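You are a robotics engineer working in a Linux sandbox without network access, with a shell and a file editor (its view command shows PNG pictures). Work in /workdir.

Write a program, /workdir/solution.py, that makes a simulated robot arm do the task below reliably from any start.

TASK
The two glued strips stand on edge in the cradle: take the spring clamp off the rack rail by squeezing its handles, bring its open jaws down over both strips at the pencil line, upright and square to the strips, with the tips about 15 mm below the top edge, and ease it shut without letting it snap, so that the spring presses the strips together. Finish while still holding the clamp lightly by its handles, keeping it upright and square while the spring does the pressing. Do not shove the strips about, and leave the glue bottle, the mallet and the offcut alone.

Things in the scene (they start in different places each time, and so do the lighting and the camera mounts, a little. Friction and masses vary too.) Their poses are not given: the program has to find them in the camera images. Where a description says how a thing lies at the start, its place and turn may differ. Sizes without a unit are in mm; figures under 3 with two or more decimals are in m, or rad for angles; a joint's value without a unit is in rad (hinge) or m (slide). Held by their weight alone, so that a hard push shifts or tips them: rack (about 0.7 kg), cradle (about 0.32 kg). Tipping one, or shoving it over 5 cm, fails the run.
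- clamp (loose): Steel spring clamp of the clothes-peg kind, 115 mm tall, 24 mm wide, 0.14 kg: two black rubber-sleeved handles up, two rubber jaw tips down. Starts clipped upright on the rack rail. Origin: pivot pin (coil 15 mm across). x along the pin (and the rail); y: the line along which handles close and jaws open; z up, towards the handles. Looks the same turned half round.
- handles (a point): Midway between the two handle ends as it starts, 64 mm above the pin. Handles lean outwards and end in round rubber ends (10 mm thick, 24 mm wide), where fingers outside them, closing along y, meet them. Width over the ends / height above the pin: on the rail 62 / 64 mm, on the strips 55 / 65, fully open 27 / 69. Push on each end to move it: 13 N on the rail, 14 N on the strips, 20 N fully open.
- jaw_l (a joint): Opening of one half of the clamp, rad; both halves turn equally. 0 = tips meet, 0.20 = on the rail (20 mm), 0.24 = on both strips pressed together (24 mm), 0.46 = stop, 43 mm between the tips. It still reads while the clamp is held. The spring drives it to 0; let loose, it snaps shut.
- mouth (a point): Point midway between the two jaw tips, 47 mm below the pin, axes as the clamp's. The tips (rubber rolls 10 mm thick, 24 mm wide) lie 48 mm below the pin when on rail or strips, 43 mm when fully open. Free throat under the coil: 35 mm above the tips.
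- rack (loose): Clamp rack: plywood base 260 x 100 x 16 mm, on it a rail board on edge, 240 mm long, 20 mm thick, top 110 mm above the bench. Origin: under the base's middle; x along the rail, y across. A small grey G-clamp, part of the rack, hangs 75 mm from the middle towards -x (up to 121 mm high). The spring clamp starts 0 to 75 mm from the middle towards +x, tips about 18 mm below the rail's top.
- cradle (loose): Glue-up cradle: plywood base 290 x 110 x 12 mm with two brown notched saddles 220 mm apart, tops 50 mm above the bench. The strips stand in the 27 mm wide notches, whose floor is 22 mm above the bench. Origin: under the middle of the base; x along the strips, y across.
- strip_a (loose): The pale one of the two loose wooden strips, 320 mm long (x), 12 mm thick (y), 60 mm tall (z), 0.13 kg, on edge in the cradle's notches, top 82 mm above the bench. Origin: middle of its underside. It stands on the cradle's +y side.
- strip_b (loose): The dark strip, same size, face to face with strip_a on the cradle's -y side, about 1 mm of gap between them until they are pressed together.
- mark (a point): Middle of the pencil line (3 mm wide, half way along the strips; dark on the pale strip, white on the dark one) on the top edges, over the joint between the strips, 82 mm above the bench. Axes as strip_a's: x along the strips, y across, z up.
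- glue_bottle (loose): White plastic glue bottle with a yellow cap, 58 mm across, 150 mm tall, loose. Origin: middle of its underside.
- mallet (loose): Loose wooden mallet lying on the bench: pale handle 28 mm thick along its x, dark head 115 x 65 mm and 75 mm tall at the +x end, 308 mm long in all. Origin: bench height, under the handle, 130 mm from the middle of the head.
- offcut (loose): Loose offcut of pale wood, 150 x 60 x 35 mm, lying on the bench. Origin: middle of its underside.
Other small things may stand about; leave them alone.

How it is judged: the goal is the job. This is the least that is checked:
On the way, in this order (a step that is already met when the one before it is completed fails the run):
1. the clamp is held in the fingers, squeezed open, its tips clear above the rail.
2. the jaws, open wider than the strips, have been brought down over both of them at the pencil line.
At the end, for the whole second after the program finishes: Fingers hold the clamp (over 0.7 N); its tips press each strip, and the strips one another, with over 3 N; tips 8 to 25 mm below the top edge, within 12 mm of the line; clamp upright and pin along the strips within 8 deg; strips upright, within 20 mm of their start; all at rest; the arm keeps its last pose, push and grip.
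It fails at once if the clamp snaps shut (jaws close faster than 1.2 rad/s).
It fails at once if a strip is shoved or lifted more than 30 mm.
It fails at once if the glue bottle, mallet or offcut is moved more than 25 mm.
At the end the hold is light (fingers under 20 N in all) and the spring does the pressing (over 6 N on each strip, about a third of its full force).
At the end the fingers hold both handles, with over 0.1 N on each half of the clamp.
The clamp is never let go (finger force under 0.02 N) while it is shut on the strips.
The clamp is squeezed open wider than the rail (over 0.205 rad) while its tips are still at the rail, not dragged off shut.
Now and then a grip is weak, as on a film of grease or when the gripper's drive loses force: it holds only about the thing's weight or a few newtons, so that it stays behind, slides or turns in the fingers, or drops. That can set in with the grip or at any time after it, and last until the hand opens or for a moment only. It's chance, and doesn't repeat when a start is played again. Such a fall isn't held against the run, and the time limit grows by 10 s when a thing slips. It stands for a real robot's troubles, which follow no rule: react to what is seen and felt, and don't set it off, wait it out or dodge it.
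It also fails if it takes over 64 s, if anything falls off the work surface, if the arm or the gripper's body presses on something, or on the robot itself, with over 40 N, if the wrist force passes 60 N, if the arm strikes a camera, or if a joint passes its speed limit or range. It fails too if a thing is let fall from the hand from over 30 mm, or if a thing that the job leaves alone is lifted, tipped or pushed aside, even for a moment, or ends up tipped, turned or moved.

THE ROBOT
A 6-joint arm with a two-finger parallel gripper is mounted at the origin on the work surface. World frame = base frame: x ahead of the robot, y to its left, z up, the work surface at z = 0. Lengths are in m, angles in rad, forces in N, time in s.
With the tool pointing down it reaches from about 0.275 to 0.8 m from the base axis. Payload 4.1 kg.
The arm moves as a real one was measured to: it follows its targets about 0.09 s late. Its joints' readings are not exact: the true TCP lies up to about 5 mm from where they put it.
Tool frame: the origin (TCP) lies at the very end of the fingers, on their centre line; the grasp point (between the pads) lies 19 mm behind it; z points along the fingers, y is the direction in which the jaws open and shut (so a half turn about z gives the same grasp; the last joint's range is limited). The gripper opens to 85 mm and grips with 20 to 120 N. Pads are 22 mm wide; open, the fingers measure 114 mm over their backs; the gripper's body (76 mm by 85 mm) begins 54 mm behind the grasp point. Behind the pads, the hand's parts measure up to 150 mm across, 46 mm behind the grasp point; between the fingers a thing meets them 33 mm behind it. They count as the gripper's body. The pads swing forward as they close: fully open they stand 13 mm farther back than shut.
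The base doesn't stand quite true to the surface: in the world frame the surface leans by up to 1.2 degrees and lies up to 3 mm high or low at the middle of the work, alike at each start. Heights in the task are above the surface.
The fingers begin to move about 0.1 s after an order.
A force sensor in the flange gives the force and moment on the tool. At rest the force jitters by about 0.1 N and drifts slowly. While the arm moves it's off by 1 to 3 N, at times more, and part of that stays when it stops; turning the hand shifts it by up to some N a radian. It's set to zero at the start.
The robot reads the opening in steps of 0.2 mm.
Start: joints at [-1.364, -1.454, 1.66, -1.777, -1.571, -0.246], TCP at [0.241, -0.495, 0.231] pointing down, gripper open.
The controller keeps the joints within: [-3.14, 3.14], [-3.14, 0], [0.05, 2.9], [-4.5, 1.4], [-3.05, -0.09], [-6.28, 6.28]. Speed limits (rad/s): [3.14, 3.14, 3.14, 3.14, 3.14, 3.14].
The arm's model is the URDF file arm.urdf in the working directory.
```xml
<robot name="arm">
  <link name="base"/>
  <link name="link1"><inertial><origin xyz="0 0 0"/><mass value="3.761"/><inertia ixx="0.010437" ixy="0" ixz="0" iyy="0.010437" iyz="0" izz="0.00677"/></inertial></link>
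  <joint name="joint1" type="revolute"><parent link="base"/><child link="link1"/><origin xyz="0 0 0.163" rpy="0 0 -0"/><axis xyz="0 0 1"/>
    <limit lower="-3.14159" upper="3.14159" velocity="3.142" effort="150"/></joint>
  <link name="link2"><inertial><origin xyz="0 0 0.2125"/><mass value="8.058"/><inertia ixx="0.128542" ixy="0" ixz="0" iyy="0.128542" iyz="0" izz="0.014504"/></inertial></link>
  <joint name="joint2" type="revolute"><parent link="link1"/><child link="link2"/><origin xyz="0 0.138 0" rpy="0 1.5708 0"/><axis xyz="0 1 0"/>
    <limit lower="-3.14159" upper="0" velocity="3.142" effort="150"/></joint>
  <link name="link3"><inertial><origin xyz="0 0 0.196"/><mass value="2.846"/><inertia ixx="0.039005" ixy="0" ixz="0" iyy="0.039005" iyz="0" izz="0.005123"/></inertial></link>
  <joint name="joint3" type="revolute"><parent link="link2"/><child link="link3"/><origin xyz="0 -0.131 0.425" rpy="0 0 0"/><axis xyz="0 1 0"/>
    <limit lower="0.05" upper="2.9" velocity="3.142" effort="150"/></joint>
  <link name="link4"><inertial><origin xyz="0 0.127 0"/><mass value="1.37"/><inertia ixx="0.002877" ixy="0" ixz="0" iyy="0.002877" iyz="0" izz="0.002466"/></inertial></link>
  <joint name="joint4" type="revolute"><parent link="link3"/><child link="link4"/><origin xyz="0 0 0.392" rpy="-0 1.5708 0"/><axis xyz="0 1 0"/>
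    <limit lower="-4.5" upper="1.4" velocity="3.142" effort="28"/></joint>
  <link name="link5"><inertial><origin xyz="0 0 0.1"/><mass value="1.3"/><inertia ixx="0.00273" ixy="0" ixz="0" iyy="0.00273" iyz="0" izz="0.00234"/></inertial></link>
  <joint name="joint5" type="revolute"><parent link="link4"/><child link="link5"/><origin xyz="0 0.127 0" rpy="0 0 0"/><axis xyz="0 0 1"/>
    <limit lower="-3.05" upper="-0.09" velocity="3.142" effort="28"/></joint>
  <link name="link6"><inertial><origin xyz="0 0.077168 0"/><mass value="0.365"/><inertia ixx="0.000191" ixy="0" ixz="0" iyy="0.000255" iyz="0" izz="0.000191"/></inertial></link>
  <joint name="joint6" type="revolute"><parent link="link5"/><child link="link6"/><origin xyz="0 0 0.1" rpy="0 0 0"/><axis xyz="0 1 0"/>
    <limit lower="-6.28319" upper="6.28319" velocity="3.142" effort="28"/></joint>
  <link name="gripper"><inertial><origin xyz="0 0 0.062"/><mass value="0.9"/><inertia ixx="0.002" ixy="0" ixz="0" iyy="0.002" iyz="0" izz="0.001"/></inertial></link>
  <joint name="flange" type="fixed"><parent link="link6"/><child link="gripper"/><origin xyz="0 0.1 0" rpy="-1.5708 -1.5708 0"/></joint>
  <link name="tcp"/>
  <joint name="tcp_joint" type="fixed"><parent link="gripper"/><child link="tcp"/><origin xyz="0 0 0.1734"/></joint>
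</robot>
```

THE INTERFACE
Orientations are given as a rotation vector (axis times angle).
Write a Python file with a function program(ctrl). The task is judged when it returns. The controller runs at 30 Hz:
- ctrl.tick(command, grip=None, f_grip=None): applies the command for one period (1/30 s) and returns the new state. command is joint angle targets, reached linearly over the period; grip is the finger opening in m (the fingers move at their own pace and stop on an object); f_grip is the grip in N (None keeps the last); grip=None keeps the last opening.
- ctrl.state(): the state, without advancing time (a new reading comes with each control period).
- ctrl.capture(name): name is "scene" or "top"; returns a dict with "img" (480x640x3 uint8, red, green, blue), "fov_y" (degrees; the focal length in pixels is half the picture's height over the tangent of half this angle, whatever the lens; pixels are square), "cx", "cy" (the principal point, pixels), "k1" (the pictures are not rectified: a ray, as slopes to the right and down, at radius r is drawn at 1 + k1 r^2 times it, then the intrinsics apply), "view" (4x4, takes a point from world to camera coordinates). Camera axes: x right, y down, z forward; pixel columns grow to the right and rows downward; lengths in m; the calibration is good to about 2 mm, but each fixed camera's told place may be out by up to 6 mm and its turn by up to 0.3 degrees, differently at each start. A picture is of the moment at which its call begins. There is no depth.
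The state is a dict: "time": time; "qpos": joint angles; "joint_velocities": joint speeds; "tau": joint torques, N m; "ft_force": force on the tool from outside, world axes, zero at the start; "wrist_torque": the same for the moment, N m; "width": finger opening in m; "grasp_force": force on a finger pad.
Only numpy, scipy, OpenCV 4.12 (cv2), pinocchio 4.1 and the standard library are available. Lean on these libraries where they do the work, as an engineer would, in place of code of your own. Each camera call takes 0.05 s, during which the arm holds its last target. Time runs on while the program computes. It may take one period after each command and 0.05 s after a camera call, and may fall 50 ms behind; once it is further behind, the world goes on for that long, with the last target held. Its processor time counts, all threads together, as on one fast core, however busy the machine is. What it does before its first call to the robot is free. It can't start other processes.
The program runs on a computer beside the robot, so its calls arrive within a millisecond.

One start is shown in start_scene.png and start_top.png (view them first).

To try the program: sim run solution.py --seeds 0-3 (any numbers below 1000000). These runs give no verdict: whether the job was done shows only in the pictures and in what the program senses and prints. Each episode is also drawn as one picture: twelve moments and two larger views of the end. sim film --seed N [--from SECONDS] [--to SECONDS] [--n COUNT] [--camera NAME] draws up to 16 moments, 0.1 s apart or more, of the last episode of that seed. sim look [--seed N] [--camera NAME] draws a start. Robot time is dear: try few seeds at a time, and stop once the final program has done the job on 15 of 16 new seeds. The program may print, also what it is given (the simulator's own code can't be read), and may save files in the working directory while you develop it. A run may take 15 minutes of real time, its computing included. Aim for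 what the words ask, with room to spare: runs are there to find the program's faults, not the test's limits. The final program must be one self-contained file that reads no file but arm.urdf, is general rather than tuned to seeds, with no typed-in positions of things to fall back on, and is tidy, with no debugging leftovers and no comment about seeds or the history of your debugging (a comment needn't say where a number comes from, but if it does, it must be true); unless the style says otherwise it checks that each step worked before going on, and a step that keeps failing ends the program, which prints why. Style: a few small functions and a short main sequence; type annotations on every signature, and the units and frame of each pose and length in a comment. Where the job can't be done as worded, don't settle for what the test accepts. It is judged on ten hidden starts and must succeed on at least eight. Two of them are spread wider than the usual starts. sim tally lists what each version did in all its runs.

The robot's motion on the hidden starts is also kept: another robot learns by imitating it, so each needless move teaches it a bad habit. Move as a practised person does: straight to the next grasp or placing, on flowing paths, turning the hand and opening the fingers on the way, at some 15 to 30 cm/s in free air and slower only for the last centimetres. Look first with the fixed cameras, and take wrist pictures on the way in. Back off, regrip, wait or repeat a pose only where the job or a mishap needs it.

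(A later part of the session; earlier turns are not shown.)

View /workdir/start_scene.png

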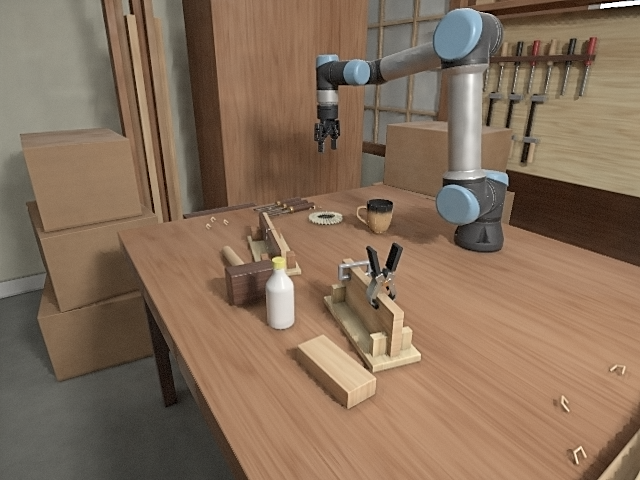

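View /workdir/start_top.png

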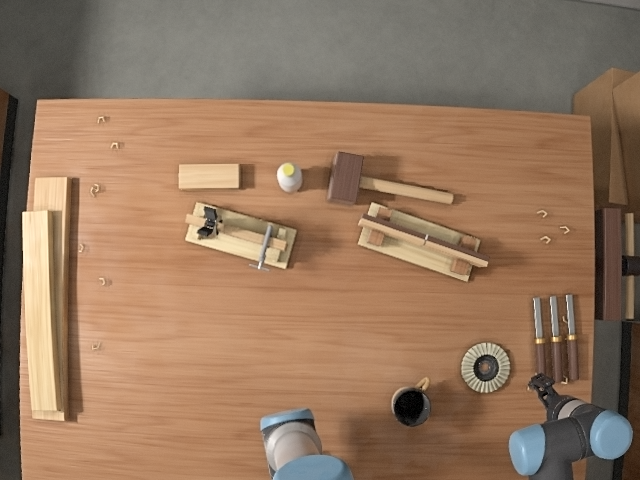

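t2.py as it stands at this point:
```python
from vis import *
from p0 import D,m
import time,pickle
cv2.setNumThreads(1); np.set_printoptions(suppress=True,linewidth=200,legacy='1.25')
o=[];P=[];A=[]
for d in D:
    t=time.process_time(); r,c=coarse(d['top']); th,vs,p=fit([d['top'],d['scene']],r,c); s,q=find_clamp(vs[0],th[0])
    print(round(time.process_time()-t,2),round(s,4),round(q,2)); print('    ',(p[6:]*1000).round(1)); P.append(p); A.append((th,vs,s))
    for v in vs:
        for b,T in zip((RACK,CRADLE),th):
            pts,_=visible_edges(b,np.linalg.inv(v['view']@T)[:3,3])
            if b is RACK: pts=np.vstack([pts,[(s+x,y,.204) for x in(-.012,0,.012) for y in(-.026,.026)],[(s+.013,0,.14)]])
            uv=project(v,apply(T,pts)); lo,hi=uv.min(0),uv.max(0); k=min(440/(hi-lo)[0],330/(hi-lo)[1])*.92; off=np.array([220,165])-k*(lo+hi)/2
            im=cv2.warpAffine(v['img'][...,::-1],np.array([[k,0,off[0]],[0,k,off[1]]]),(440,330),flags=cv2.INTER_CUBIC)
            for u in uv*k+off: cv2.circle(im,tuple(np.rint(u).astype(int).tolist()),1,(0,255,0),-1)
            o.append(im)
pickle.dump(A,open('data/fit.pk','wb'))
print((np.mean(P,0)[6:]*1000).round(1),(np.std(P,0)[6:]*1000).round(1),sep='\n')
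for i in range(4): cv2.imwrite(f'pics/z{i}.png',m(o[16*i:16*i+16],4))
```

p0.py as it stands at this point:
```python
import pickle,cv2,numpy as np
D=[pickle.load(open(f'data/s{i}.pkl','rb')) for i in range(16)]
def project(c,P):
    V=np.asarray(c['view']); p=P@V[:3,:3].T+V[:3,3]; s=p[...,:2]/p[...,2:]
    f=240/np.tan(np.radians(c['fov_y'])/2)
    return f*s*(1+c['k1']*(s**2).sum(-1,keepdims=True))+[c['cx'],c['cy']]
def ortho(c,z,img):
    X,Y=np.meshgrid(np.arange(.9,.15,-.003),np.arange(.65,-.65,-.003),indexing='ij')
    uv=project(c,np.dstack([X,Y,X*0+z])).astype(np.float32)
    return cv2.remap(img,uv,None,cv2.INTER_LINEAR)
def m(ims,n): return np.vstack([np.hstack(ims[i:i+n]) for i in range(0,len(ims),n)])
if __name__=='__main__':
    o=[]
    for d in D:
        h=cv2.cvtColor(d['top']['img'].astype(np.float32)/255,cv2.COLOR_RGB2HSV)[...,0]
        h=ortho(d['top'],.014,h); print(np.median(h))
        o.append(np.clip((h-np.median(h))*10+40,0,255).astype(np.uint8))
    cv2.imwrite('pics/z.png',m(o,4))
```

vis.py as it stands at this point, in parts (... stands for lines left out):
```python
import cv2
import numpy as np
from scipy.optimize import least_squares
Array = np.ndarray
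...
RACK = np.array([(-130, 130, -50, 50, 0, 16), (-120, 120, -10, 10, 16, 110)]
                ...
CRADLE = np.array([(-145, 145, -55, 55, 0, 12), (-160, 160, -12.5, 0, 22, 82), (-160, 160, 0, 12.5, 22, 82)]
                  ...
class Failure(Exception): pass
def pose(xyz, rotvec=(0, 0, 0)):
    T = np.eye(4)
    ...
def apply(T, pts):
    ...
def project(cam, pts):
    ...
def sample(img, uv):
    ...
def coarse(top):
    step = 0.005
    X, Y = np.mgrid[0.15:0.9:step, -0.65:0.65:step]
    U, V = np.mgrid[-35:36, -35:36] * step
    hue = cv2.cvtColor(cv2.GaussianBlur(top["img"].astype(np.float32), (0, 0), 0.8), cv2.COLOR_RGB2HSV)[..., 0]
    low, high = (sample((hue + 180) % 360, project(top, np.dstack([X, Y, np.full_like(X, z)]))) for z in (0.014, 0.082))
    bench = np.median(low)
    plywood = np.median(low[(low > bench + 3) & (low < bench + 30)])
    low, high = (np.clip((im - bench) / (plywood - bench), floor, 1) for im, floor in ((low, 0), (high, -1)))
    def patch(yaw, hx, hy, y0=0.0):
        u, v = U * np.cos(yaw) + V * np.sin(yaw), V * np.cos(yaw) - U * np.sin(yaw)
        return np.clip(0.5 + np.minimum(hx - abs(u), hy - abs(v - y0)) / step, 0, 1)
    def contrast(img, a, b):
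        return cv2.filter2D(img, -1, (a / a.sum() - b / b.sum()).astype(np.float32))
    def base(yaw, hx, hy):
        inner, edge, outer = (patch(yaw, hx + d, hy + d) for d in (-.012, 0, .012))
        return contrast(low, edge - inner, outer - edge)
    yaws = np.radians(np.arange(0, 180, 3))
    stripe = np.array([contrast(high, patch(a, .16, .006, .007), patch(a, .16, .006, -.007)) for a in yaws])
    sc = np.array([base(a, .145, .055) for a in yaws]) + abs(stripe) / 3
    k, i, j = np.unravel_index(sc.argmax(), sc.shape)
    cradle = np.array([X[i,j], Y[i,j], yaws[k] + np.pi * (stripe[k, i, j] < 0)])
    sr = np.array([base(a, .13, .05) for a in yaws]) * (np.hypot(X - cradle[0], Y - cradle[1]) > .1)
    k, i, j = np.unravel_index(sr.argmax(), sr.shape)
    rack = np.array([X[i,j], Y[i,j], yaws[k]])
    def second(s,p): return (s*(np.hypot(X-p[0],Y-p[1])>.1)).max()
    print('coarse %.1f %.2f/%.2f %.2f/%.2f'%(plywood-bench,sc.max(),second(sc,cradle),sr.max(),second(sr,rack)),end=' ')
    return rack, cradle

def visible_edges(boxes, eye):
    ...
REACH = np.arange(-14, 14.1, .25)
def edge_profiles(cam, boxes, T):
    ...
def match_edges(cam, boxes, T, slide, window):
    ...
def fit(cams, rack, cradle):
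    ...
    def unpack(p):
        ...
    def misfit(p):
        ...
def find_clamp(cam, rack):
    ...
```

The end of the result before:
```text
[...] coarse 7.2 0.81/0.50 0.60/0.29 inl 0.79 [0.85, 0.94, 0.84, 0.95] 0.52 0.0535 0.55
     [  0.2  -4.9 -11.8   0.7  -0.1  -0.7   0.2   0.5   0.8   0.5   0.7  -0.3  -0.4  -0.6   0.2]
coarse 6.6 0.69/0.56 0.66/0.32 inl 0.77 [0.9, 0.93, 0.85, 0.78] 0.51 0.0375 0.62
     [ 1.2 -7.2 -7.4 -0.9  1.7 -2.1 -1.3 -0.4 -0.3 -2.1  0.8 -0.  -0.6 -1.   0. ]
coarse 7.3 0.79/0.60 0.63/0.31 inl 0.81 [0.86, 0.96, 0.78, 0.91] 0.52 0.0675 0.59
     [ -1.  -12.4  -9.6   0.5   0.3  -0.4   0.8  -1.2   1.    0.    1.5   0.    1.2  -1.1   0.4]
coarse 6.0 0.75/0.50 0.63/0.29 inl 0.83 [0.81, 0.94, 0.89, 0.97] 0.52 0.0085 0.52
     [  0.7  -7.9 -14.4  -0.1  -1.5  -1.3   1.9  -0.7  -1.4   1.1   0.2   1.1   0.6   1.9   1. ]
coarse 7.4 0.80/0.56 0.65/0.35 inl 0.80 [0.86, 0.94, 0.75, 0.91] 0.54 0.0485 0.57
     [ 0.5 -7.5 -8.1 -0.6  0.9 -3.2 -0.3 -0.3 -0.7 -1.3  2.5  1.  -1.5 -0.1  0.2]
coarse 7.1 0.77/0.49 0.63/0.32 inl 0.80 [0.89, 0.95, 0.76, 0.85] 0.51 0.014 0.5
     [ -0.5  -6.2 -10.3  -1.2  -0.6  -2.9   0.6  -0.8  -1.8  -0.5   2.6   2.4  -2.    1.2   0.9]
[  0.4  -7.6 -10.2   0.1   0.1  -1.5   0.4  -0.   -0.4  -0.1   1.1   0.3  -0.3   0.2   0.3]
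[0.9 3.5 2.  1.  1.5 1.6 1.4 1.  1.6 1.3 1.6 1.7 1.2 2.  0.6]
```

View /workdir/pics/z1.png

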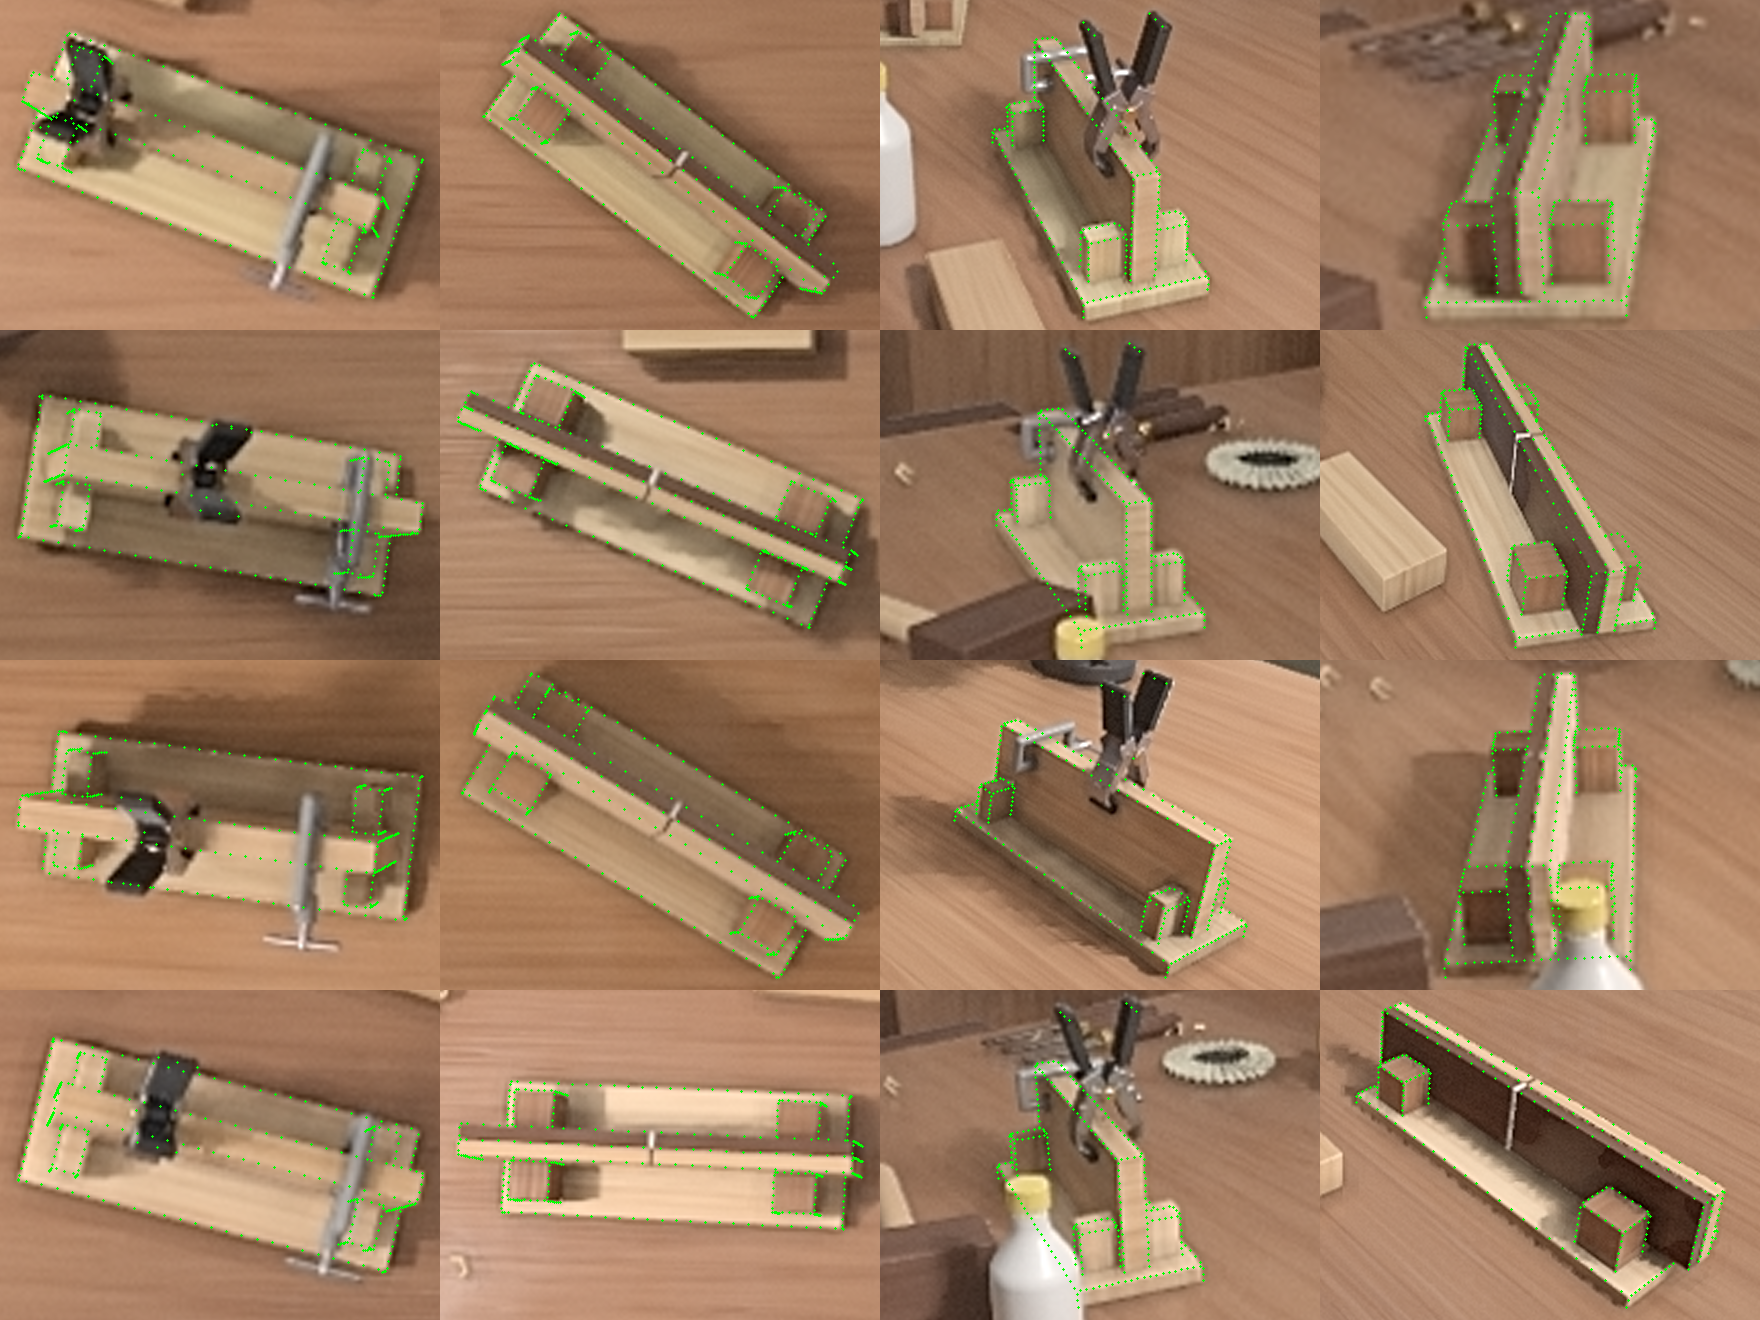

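```bash
cd /workdir; sed -i 's|for a in yaws\]) + abs(stripe) / 3|for a in yaws]) * abs(stripe)|' vis.py; OMP_NUM_THREADS=1 python3 t2.py | grep coarse | cut -c1-32
cat > mot.py <<'E'

import pinocchio as pin, pickle
from scipy.spatial.transform import Rotation
DT=1/30
MODEL=pin.buildModelFromUrdf('arm.urdf'); DATA=MODEL.createData(); TCP=MODEL.getFrameId('tcp')
def fk(q):
    pin.framesForwardKinematics(MODEL,DATA,q); return DATA.oMf[TCP].homogeneous.copy()
def gap(A,B): return np.r_[B[:3,3]-A[:3,3],pin.log3(B[:3,:3]@A[:3,:3].T)]
def moved(T,d):
    R=pose(T[:3,3]+d[:3],d[3:]); R[:3,:3]=R[:3,:3]@T[:3,:3]; return R
class Arm:
    def __init__(s,ctrl):
        s.ctrl=ctrl; s.state=ctrl.state(); s.q=np.array(s.state['qpos']); s.T=fk(s.q); s.w=.085; s.log=[]; s.tag=''
    def step(s,T=None,w=None):
        if T is not None: s.T=T
        if w is not None: s.w=w
        for _ in range(3):
            s.q=s.q+np.linalg.solve(pin.computeFrameJacobian(MODEL,DATA,s.q,TCP,pin.LOCAL_WORLD_ALIGNED),gap(fk(s.q),s.T))
        s.state=s.ctrl.tick(s.q,grip=s.w,f_grip=30)
        s.log.append(dict(s.state,T=s.T,w=s.w,tag=s.tag))
    def glide(s,legs):
        T0=s.T; P=[T0]+[l[0] for l in legs]; D=np.array([gap(a,b) for a,b in zip(P,P[1:])])
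        t0=np.array([l[1] for l in legs]); du=np.array([l[2] for l in legs])
        for t in np.arange(DT,max(t0+du)+DT,DT):
            u=np.clip((t-t0)/du,0,1); s.step(moved(T0,(u**3*(10-15*u+6*u*u))@D))
def program(ctrl):
    cv2.setNumThreads(1)
    cams=[ctrl.capture('top'),ctrl.capture('scene')]
    (rack,cradle),vs,p=fit(cams,*coarse(cams[0])); sx,_=find_clamp(vs[0],rack)
    a=Arm(ctrl); print(a.state['time'])
    def down(T,ref):
        c=[T@pose((0,0,0),r) for r in((np.pi,0,0),(0,np.pi,0))]
        return min(c,key=lambda c:np.linalg.norm(gap(ref,c)[3:]))
    G=down(rack@pose((sx,0,.204-.019-.006)),pose((0,0,0),(0,0,1.1))@a.T); P=down(cradle@pose((0,0,.082-.015+.113-.019-.005)),G)
    up=lambda T,h:T@pose((0,0,-h))
    pics=[]
    def hold(n,tag):
        a.tag=tag
        for _ in range(n): a.step()
        pics.append([ctrl.capture('top'),ctrl.capture('scene')])
    du=np.linalg.norm(gap(a.T,G)[:3])/.2
    a.tag='go';a.glide([(up(G,.07),0,du),(G,du-.6,1.1)])
    hold(10,'h0')
    a.tag='sq'
    for w in np.arange(.085,.022,-.0008): a.step(w=w)
    hold(15,'h1')
    du=np.linalg.norm(gap(P,G)[:3])/.2
    a.tag='carry';a.glide([(up(G,.08),0,1),(up(P,.1),.5,du),(P,du,1.6)])
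    hold(10,'h2')
    a.tag='ease'
    for w in np.r_[np.arange(.022,.048,.001),np.arange(.048,.06,.0001)]:
        a.step(w=w)
        if a.state['grasp_force']<6 and w>.05: break
    hold(40,'h3')
    pickle.dump(dict(log=a.log,pics=pics,vs=vs,rack=rack,cradle=cradle),open('data/last.pk','wb'))
E
cat vis.py mot.py > exp.py; sim run exp.py --seeds 3
cat > show.py <<'E'
import pickle,sys,numpy as np
np.set_printoptions(suppress=True,linewidth=200,formatter={'float':lambda x:'%7.2f'%x})
d=pickle.load(open(sys.argv[1],'rb'))
for i,l in enumerate(d['log']):
    if i%(6 if l['tag'] in('go','carry') else 2): continue
    R=l['T'][:3,:3]
    print('%5s %5.2f cmd %.1f w %.2f g %5.2f'%(l['tag'],l['time'],l['w']*1e3,l['width']*1e3,l['grasp_force']),l['ft_force']@R,l['wrist_torque']@R*10,'%.0f'%(l['T'][2,3]*1e3))
E
python3 show.py data/last.pk
```

```text
coarse 6.4 0.32/0.13 0.66/0.31 i
coarse 10.2 0.23/0.10 0.64/0.30 
coarse 6.1 0.45/0.19 0.67/0.33 i
coarse 6.6 0.44/0.17 0.61/0.33 i
coarse 6.2 0.37/0.13 0.61/0.28 i
coarse 7.3 0.41/0.16 0.58/0.28 i
coarse 4.0 0.45/0.17 0.63/0.34 i
coarse 6.2 0.43/0.19 0.59/0.31 i
coarse 6.0 0.51/0.21 0.68/0.35 i
coarse 7.1 0.31/0.13 0.63/0.31 i
coarse 7.2 0.45/0.16 0.60/0.29 i
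coarse 6.6 0.25/0.10 0.66/0.32 i
coarse 7.3 0.33/0.12 0.63/0.31 i
coarse 6.0 0.42/0.19 0.63/0.29 i
coarse 7.4 0.40/0.14 0.65/0.35 i
coarse 7.1 0.39/0.15 0.63/0.32 i
seed 3: ran (17.73 s, 0.57 s of it while the program computed)
  peaks (forces smoothed over 0.04 s; joint_speed as a share of its limit): {'wrist_N': 4.69, 'joint_speed': 0.34}
  printed:
    coarse 6.6 0.44/0.17 0.61/0.33 inl 0.82 [np.float64(0.88), np.float64(0.94), np.float64(0.86), np.float64(0.97)] 0.6667
seed 3 drawn, picture: /workdir/pics/film_17_3.png
1 run
   go  0.70 cmd 85.0 w 85.31 g  0.00 [   0.21    0.15   -0.32] [  -0.04    0.09    0.05] 231
   go  0.90 cmd 85.0 w 84.92 g  0.00 [   0.04    0.37    1.00] [  -0.48    0.15    0.10] 231
   go  1.10 cmd 85.0 w 84.92 g  0.00 [   0.55    0.71    0.62] [  -0.79    0.34    0.15] 232
   go  1.30 cmd 85.0 w 84.92 g  0.00 [   0.94    1.17    0.82] [  -0.69    0.33   -0.04] 234
   go  1.50 cmd 85.0 w 84.92 g  0.00 [   0.59    2.18    1.81] [  -0.71    0.33    0.12] 236
   go  1.70 cmd 85.0 w 84.92 g  0.00 [   0.94    0.15   -1.09] [  -0.43    0.06    0.01] 239
   go  1.90 cmd 85.0 w 84.92 g  0.00 [   1.88    0.66    2.43] [  -0.14   -0.20   -0.06] 243
   go  2.10 cmd 85.0 w 84.92 g  0.00 [   0.75    1.98    0.26] [   0.10   -0.48    0.13] 246
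   go  2.30 cmd 85.0 w 84.92 g  0.00 [   1.14   -1.49    0.91] [   0.24   -0.68    0.02] 248
   go  2.50 cmd 85.0 w 84.92 g  0.00 [   1.22   -0.13    0.38] [   0.25   -0.74    0.01] 248
   go  2.70 cmd 85.0 w 84.92 g  0.00 [   0.28   -0.46    1.60] [   0.34   -0.65   -0.06] 235
   go  2.90 cmd 85.0 w 84.92 g  0.00 [   0.53   -0.07    1.04] [  -0.03   -0.48   -0.13] 213
   go  3.10 cmd 85.0 w 84.92 g  0.00 [   1.44    1.15    0.61] [  -0.12    0.01   -0.03] 192
   go  3.30 cmd 85.0 w 84.92 g  0.00 [   1.07   -0.25    1.00] [  -0.27   -0.19    0.04] 182
   h0  3.50 cmd 85.0 w 84.92 g  0.00 [   1.00    0.00    0.59] [  -0.11   -0.07   -0.03] 181
   h0  3.57 cmd 85.0 w 84.92 g  0.00 [   1.12   -0.11    0.12] [  -0.21   -0.22    0.06] 181
   h0  3.63 cmd 85.0 w 84.92 g  0.00 [   1.05   -0.29    0.70] [  -0.31   -0.05   -0.13] 181
   h0  3.70 cmd 85.0 w 84.92 g  0.00 [   0.95    0.22    0.46] [  -0.22   -0.20   -0.05] 181
   h0  3.77 cmd 85.0 w 84.92 g  0.00 [   1.07   -0.25    0.52] [  -0.20   -0.23   -0.07] 181
   sq  3.93 cmd 84.2 w 84.92 g  0.00 [   0.80   -0.05    0.27] [  -0.20   -0.10   -0.09] 181
   sq  4.00 cmd 82.6 w 84.92 g  0.00 [   0.71    0.06    0.25] [  -0.29   -0.17   -0.02] 181
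   sq  4.07 cmd 81.0 w 83.57 g  0.00 [   1.05   -0.08    0.42] [  -0.22   -0.05    0.12] 181
   sq  4.13 cmd 79.4 w 81.83 g  0.00 [   1.02    0.07    0.28] [  -0.36   -0.12   -0.07] 181
   sq  4.20 cmd 77.8 w 80.29 g  0.00 [   1.16   -0.07    0.20] [  -0.22   -0.23   -0.01] 181
   sq  4.27 cmd 76.2 w 78.74 g  0.00 [   0.58   -0.28    0.36] [  -0.33   -0.17    0.02] 181
   sq  4.33 cmd 74.6 w 77.01 g  0.00 [   0.82    0.65    0.46] [  -0.28   -0.15   -0.01] 181
   sq  4.40 cmd 73.0 w 75.46 g  0.00 [   0.89    0.07    0.05] [  -0.25   -0.07    0.04] 181
   sq  4.47 cmd 71.4 w 73.92 g  0.00 [   0.70    0.29    0.43] [  -0.24   -0.22   -0.03] 181
   sq  4.53 cmd 69.8 w 72.38 g  0.00 [   1.02    0.60    0.12] [  -0.29   -0.15    0.02] 181
   sq  4.60 cmd 68.2 w 70.64 g  0.00 [   1.31    0.16    0.02] [  -0.22   -0.22   -0.00] 181
   sq  4.67 cmd 66.6 w 69.09 g  0.00 [   0.78    0.25    0.31] [  -0.27   -0.14   -0.01] 181
   sq  4.73 cmd 65.0 w 67.55 g  0.24 [   0.79    1.08   -0.39] [  -1.58   -0.20    0.05] 181
   sq  4.80 cmd 63.4 w 65.81 g  0.55 [   0.89    1.59   -0.77] [  -3.39   -0.19    0.03] 181
   sq  4.87 cmd 61.8 w 64.27 g  0.87 [   0.37    2.30   -1.95] [  -5.26   -0.36    0.01] 181
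   sq  4.93 cmd 60.2 w 62.73 g  1.15 [   0.70    2.75   -2.15] [  -6.72   -0.29   -0.04] 181
   sq  5.00 cmd 58.6 w 61.18 g  7.08 [   0.64    2.35   -3.07] [  -6.17   -0.20   -0.17] 181
   sq  5.07 cmd 57.0 w 59.64 g 12.71 [   1.13    0.30    1.24] [  -3.17   -0.21   -0.09] 181
   sq  5.13 cmd 55.4 w 58.09 g 13.31 [   1.04   -0.47    1.91] [  -0.11   -0.24   -0.01] 181
   sq  5.20 cmd 53.8 w 56.55 g 13.65 [   0.85   -0.33    2.18] [  -0.19   -0.21   -0.08] 181
   sq  5.27 cmd 52.2 w 55.00 g 13.98 [   0.68   -0.42    2.23] [  -0.10   -0.24    0.03] 181
   sq  5.33 cmd 50.6 w 53.27 g 14.32 [   0.45   -0.59    1.91] [  -0.23   -0.14   -0.00] 181
   sq  5.40 cmd 49.0 w 51.72 g 14.65 [   0.70   -0.28    1.88] [  -0.10   -0.07    0.04] 181
   sq  5.47 cmd 47.4 w 50.18 g 14.98 [   0.53   -0.27    1.98] [  -0.20   -0.10   -0.08] 181
   sq  5.53 cmd 45.8 w 48.64 g 15.31 [   0.37   -0.59    2.00] [  -0.12   -0.11   -0.01] 181
   sq  5.60 cmd 44.2 w 46.90 g 15.64 [   0.91   -0.35    1.99] [  -0.17   -0.19   -0.10] 181
   sq  5.67 cmd 42.6 w 45.35 g 15.96 [   0.78   -0.32    1.60] [  -0.12   -0.14   -0.08] 181
   sq  5.73 cmd 41.0 w 43.81 g 16.29 [   0.77   -0.45    1.58] [  -0.09   -0.12   -0.16] 181
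   sq  5.80 cmd 39.4 w 42.27 g 16.61 [   0.65   -0.77    2.11] [  -0.19   -0.14   -0.01] 181
   sq  5.87 cmd 37.8 w 40.53 g 16.94 [   0.58   -0.80    1.97] [  -0.10   -0.14   -0.02] 181
   sq  5.93 cmd 36.2 w 38.99 g 17.26 [   0.38   -0.96    2.11] [  -0.13   -0.11    0.04] 181
   sq  6.00 cmd 34.6 w 37.44 g 17.58 [   0.61   -0.21    2.09] [  -0.15   -0.15   -0.01] 181
   sq  6.07 cmd 33.0 w 35.90 g 17.91 [   0.42   -0.19    2.11] [  -0.04   -0.18   -0.11] 181
   sq  6.13 cmd 31.4 w 34.16 g 18.23 [   0.29   -0.65    1.82] [  -0.05   -0.23   -0.04] 181
   sq  6.20 cmd 29.8 w 32.62 g 18.56 [   0.52   -0.76    1.72] [  -0.15   -0.22   -0.03] 181
   sq  6.27 cmd 28.2 w 31.07 g 18.89 [   0.41   -0.65    2.07] [  -0.10   -0.20   -0.03] 181
   sq  6.33 cmd 26.6 w 29.53 g 19.24 [   0.63   -0.57    2.11] [  -0.04   -0.08   -0.10] 181
   sq  6.40 cmd 25.0 w 27.98 g 20.20 [   0.45   -0.77    1.90] [  -0.08   -0.17   -0.05] 181
   sq  6.47 cmd 23.4 w 26.25 g 21.19 [   0.16   -0.65    1.91] [  -0.16   -0.28   -0.06] 181
   h1  6.53 cmd 22.6 w 24.90 g 27.66 [   0.33   -0.41    1.49] [  -0.15   -0.23   -0.10] 181
   h1  6.60 cmd 22.6 w 24.70 g 29.92 [   0.22   -0.46    1.68] [  -0.14   -0.18   -0.03] 181
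   h1  6.67 cmd 22.6 w 24.70 g 29.92 [   0.52   -0.92    1.51] [  -0.01   -0.22   -0.08] 181
   h1  6.73 cmd 22.6 w 24.70 g 29.92 [   0.27   -0.92    1.92] [  -0.04   -0.26   -0.07] 181
   h1  6.80 cmd 22.6 w 24.70 g 29.92 [   0.80   -0.47    1.71] [  -0.17   -0.21   -0.01] 181
   h1  6.87 cmd 22.6 w 24.70 g 29.92 [   0.19   -0.63    1.80] [  -0.09   -0.23   -0.10] 181
   h1  6.93 cmd 22.6 w 24.70 g 29.92 [   0.16   -0.83    1.53] [  -0.02   -0.22   -0.05] 181
   h1  7.00 cmd 22.6 w 24.70 g 29.92 [   0.51   -0.78    1.75] [  -0.09   -0.10   -0.06] 181
carry  7.30 cmd 22.6 w 24.70 g 29.92 [   0.54   -0.03    3.14] [  -0.19   -0.15    0.02] 185
carry  7.50 cmd 22.6 w 24.70 g 29.92 [   0.88   -1.44    2.90] [  -0.10   -0.11   -0.07] 206
carry  7.70 cmd 22.6 w 24.70 g 29.92 [   1.53    0.15    2.62] [  -0.19   -0.05   -0.05] 235
carry  7.90 cmd 22.6 w 24.70 g 29.92 [   2.02    0.80    0.71] [  -0.06    0.78   -0.07] 256
carry  8.10 cmd 22.6 w 24.70 g 29.92 [   1.97   -0.44    1.98] [  -0.17    0.92    0.04] 260
carry  8.30 cmd 22.6 w 24.70 g 29.92 [   1.44    0.99    0.14] [  -0.21    1.05    0.03] 259
carry  8.50 cmd 22.6 w 24.70 g 29.92 [   1.76   -0.54    1.59] [  -0.19    0.52   -0.04] 258
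carry  8.70 cmd 22.6 w 24.70 g 29.92 [   0.73   -0.42    2.16] [  -0.12    0.07   -0.05] 257
carry  8.90 cmd 22.6 w 24.70 g 29.92 [   1.89   -0.25    3.23] [  -0.29   -0.61    0.02] 255
carry  9.10 cmd 22.6 w 24.70 g 29.92 [   0.30   -2.03    2.18] [  -0.23   -1.02   -0.09] 254
carry  9.30 cmd 22.6 w 24.70 g 29.92 [   0.68    0.54    0.92] [  -0.18   -1.36   -0.00] 253
carry  9.50 cmd 22.6 w 24.70 g 29.92 [   1.63   -0.76    0.50] [  -0.13   -1.16   -0.10] 250
carry  9.70 cmd 22.6 w 24.70 g 29.92 [   0.88    0.71    1.19] [  -0.36   -0.66   -0.06] 240
carry  9.90 cmd 22.6 w 24.70 g 29.92 [   1.14    0.18    0.81] [  -0.35   -0.25   -0.09] 222
carry 10.10 cmd 22.6 w 24.70 g 29.92 [   0.18   -0.97    1.85] [  -0.29   -0.23   -0.08] 199
carry 10.30 cmd 22.6 w 24.70 g 29.92 [   1.16    0.87    1.26] [  -0.27   -0.22   -0.02] 177
carry 10.50 cmd 22.6 w 24.70 g 29.92 [   0.48    0.83    0.74] [  -0.38   -0.06    0.05] 161
carry 10.70 cmd 22.6 w 24.70 g 29.92 [   1.09   -0.37    2.33] [  -0.22   -0.25   -0.04] 154
carry 10.90 cmd 22.6 w 24.70 g 29.92 [   0.90    0.17    1.81] [  -0.24   -0.20   -0.05] 153
   h2 10.97 cmd 22.6 w 24.70 g 29.92 [   0.39    0.04    1.40] [  -0.25   -0.09    0.00] 153
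   h2 11.03 cmd 22.6 w 24.70 g 29.92 [   0.39    0.20    1.31] [  -0.22   -0.13    0.01] 153
   h2 11.10 cmd 22.6 w 24.70 g 29.92 [   0.63   -0.08    1.23] [  -0.28   -0.26   -0.05] 153
   h2 11.17 cmd 22.6 w 24.70 g 29.92 [   0.45   -0.12    1.33] [  -0.30   -0.11   -0.09] 153
   h2 11.23 cmd 22.6 w 24.70 g 29.92 [   0.93    0.20    1.45] [  -0.22   -0.19    0.03] 153
 ease 11.40 cmd 23.0 w 24.70 g 29.92 [   0.39   -0.19    1.40] [  -0.36   -0.12   -0.01] 153
 ease 11.47 cmd 25.0 w 24.70 g 29.92 [   0.19    0.15    1.44] [  -0.19   -0.19   -0.05] 153
 ease 11.53 cmd 27.0 w 24.70 g 29.92 [   0.38    0.28    1.44] [  -0.33   -0.17   -0.03] 153
 ease 11.60 cmd 29.0 w 26.06 g 20.99 [   0.89    0.16    1.57] [  -0.25   -0.22   -0.05] 153
 ease 11.67 cmd 31.0 w 27.98 g 19.73 [   0.42   -0.07    1.56] [  -0.38   -0.18    0.06] 153
 ease 11.73 cmd 33.0 w 29.91 g 18.78 [   0.46    0.03    1.48] [  -0.32   -0.24   -0.05] 153
 ease 11.80 cmd 35.0 w 32.04 g 18.36 [   0.33    0.16    1.48] [  -0.24   -0.24   -0.00] 153
 ease 11.87 cmd 37.0 w 33.97 g 17.95 [   0.87    0.12    1.66] [  -0.24   -0.14   -0.00] 153
 ease 11.93 cmd 39.0 w 35.90 g 17.55 [   0.68   -0.25    1.74] [  -0.28   -0.23   -0.01] 153
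 ease 12.00 cmd 41.0 w 38.02 g 17.15 [   0.41   -0.26    1.32] [  -0.36   -0.22    0.01] 153
 ease 12.07 cmd 43.0 w 39.95 g 16.75 [   0.65    0.18    1.57] [  -0.30   -0.17    0.03] 153
 ease 12.13 cmd 45.0 w 41.88 g 16.34 [   0.41   -0.03    1.58] [  -0.21   -0.13   -0.03] 153
 ease 12.20 cmd 47.0 w 44.00 g 15.94 [   0.50    0.44    1.67] [  -0.31   -0.21   -0.01] 153
 ease 12.27 cmd 48.1 w 45.93 g 15.54 [   0.44    0.50    1.35] [  -0.26   -0.19    0.03] 153
 ease 12.33 cmd 48.3 w 47.86 g 15.13 [   0.56   -0.12    1.67] [  -0.25   -0.29    0.02] 153
 ease 12.40 cmd 48.5 w 48.25 g 15.11 [   0.71   -0.03    1.39] [  -0.25   -0.22   -0.05] 153
 ease 12.47 cmd 48.7 w 48.44 g 15.07 [   0.90    0.12    1.47] [  -0.29   -0.17    0.11] 153
 ease 12.53 cmd 48.9 w 48.64 g 15.02 [   0.19    0.22    1.65] [  -0.27   -0.17    0.07] 153
 ease 12.60 cmd 49.1 w 48.83 g 14.95 [   0.50    0.09    1.30] [  -0.50   -0.29    0.11] 153
 ease 12.67 cmd 49.3 w 49.02 g 14.89 [   0.44    0.34    1.66] [  -0.71   -0.24    0.04] 153
 ease 12.73 cmd 49.5 w 49.22 g 14.85 [   0.64    0.29    1.78] [  -0.70   -0.16   -0.01] 153
 ease 12.80 cmd 49.7 w 49.41 g 14.81 [   0.52   -0.04    1.92] [  -0.71   -0.16   -0.07] 153
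 ease 12.87 cmd 49.9 w 49.60 g 14.77 [   0.68    0.27    1.65] [  -0.71   -0.25   -0.00] 153
 ease 12.93 cmd 50.1 w 49.79 g 14.72 [   0.43   -0.08    1.97] [  -0.74   -0.08   -0.07] 153
 ease 13.00 cmd 50.3 w 49.99 g 14.68 [   0.53   -0.01    1.93] [  -0.74   -0.18    0.02] 153
 ease 13.07 cmd 50.5 w 50.18 g 14.64 [   0.00    0.26    2.13] [  -0.76   -0.18   -0.01] 153
 ease 13.13 cmd 50.7 w 50.37 g 14.60 [   0.68    0.10    1.68] [  -0.83   -0.17   -0.01] 153
 ease 13.20 cmd 50.9 w 50.57 g 14.56 [   0.50    0.14    1.63] [  -0.64   -0.16   -0.07] 153
 ease 13.27 cmd 51.1 w 50.76 g 14.50 [   0.40    0.18    2.10] [  -0.92   -0.15   -0.06] 153
 ease 13.33 cmd 51.3 w 50.95 g 14.43 [   0.42    0.60    2.01] [  -1.12   -0.22    0.01] 153
 ease 13.40 cmd 51.5 w 51.15 g 14.38 [   0.53    0.11    1.81] [  -1.22   -0.28   -0.04] 153
 ease 13.47 cmd 51.7 w 51.53 g 14.33 [   0.46    0.04    1.94] [  -1.21   -0.14   -0.04] 153
 ease 13.53 cmd 51.9 w 51.72 g 14.29 [   0.44    0.14    2.11] [  -1.26   -0.22   -0.01] 153
 ease 13.60 cmd 52.1 w 51.92 g 14.25 [   0.31    0.24    2.13] [  -1.22   -0.17   -0.04] 153
 ease 13.67 cmd 52.3 w 52.11 g 14.21 [   0.15    0.05    2.04] [  -1.08   -0.17   -0.01] 153
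 ease 13.73 cmd 52.5 w 52.30 g 14.17 [   0.49    0.33    1.68] [  -1.21   -0.18   -0.08] 153
 ease 13.80 cmd 52.7 w 52.50 g 14.13 [   0.51    0.52    2.08] [  -1.25   -0.29   -0.01] 153
 ease 13.87 cmd 52.9 w 52.69 g 14.08 [   0.29    0.23    2.22] [  -1.20   -0.21    0.00] 153
 ease 13.93 cmd 53.1 w 52.88 g 14.04 [   0.49    0.26    2.07] [  -1.22   -0.29   -0.15] 153
 ease 14.00 cmd 53.3 w 53.07 g 14.00 [   0.33    0.53    1.75] [  -1.21   -0.20    0.08] 153
 ease 14.07 cmd 53.5 w 53.27 g 13.96 [   0.12    0.13    1.98] [  -1.13   -0.16    0.09] 153
 ease 14.13 cmd 53.7 w 53.46 g 13.92 [   0.32    0.19    2.08] [  -1.12   -0.31    0.09] 153
 ease 14.20 cmd 53.9 w 53.65 g 13.88 [   0.06    0.27    2.37] [  -1.14   -0.27   -0.05] 153
 ease 14.27 cmd 54.1 w 53.85 g 13.80 [  -0.06    0.53    2.01] [  -1.05   -0.31   -0.12] 153
 ease 14.33 cmd 54.3 w 54.04 g 13.35 [  -0.19    0.29    2.19] [  -0.73   -0.30    0.03] 153
 ease 14.40 cmd 54.5 w 54.23 g 13.21 [   0.65    0.07    3.12] [  -0.71   -0.22    0.04] 153
 ease 14.47 cmd 54.7 w 54.43 g 13.05 [   0.45    0.07    2.90] [  -0.55   -0.15    0.03] 153
 ease 14.53 cmd 54.9 w 54.62 g 12.24 [   0.30    0.24    3.67] [  -0.37   -0.29    0.08] 153
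 ease 14.60 cmd 55.1 w 54.81 g 11.36 [   0.27    0.53    4.16] [  -0.33   -0.37    0.04] 153
 ease 14.67 cmd 55.3 w 55.00 g 10.43 [   0.07    0.04    4.61] [  -0.19   -0.29    0.08] 153
 ease 14.73 cmd 55.5 w 55.20 g  9.48 [   0.04    0.34    4.53] [  -0.34   -0.28    0.01] 153
 ease 14.80 cmd 55.7 w 55.39 g  8.51 [   0.21    0.24    4.61] [  -0.15   -0.27   -0.03] 153
 ease 14.87 cmd 55.9 w 55.58 g  7.52 [   0.43    0.63    4.73] [  -0.29   -0.29    0.00] 153
 ease 14.93 cmd 56.1 w 55.78 g  6.52 [   0.21    0.33    4.57] [  -0.24   -0.30   -0.08] 153
 ease 15.00 cmd 56.3 w 55.97 g  5.52 [   0.03    0.49    4.66] [  -0.29   -0.19   -0.01] 153
   h3 15.07 cmd 56.3 w 56.16 g  4.52 [   0.23    0.45    4.82] [  -0.26   -0.20   -0.04] 153
   h3 15.13 cmd 56.3 w 56.36 g  4.01 [  -0.03    0.44    4.79] [  -0.18   -0.25    0.06] 153
   h3 15.20 cmd 56.3 w 56.36 g  4.01 [   0.48    0.24    4.85] [  -0.28   -0.30   -0.01] 153
   h3 15.27 cmd 56.3 w 56.36 g  4.01 [   0.30    0.44    4.57] [  -0.26   -0.28   -0.04] 153
   h3 15.33 cmd 56.3 w 56.36 g  4.01 [   0.25    0.21    4.89] [  -0.26   -0.22    0.04] 153
   h3 15.40 cmd 56.3 w 56.36 g  4.01 [   0.30    0.65    4.70] [  -0.34   -0.31    0.03] 153
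   h3 15.47 cmd 56.3 w 56.36 g  4.01 [  -0.11    0.28    4.65] [  -0.31   -0.23    0.04] 153
   h3 15.53 cmd 56.3 w 56.36 g  4.01 [   0.35    0.42    4.87] [  -0.27   -0.31    0.08] 153
   h3 15.60 cmd 56.3 w 56.36 g  4.01 [  -0.29    0.29    4.90] [  -0.30   -0.30    0.00] 153
   h3 15.67 cmd 56.3 w 56.36 g  4.01 [   0.35    0.12    4.50] [  -0.24   -0.29   -0.05] 153
   h3 15.73 cmd 56.3 w 56.36 g  4.01 [   0.34    0.37    4.88] [  -0.25   -0.21    0.00] 153
   h3 15.80 cmd 56.3 w 56.36 g  4.01 [   0.38    0.45    4.67] [  -0.33   -0.26    0.10] 153
   h3 15.87 cmd 56.3 w 56.36 g  4.01 [   0.08    0.37    4.86] [  -0.28   -0.28   -0.04] 153
   h3 15.93 cmd 56.3 w 56.36 g  4.01 [   0.20    0.69    4.37] [  -0.27   -0.34    0.09] 153
   h3 16.00 cmd 56.3 w 56.36 g  4.01 [   0.40    0.22    4.69] [  -0.32   -0.29    0.06] 153
   h3 16.07 cmd 56.3 w 56.36 g  4.01 [   0.04    0.45    4.77] [  -0.23   -0.18   -0.00] 153
   h3 16.13 cmd 56.3 w 56.36 g  4.01 [   0.35    0.04    4.58] [  -0.19   -0.30   -0.06] 153
   h3 16.20 cmd 56.3 w 56.36 g  4.01 [   0.31    0.34    4.69] [  -0.30   -0.30    0.14] 153
   h3 16.27 cmd 56.3 w 56.36 g  4.01 [   0.27    0.26    4.42] [  -0.18   -0.15    0.00] 153
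   h3 16.33 cmd 56.3 w 56.36 g  4.01 [   0.36    0.29    4.57] [  -0.26   -0.23   -0.01] 153
```

View /workdir/pics/film_17_3.png

```bash
cd /workdir; cat > z2.py <<'E'
from vis import *
from p0 import m
import pickle
d=pickle.load(open('data/last.pk','rb'));o=[]
for k,(T,h) in enumerate(((d['rack'],.17),(d['rack'],.17),(d['cradle'],.13),(d['cradle'],.13))):
    v=d['vs'][1]; uv=project(v,apply(T,np.array([0.02,0,h]))); s=6; off=np.array([350,400])-s*uv
    im=cv2.warpAffine(d['pics'][k][1]['img'][...,::-1],np.array([[s,0,off[0]],[0,s,off[1]]]),(700,800),flags=cv2.INTER_CUBIC)
    if k>1:
        for u in project(v,apply(T,np.array([(x,-.017,.067) for x in(-.012,0,.012)]+[(.013,0,.115)])))*s+off: cv2.circle(im,tuple(np.rint(u).astype(int).tolist()),2,(0,255,0),-1)
    o.append(im)
cv2.imwrite('pics/z.png',m(o,2))
E
python3 z2.py
```

View /workdir/pics/z.png

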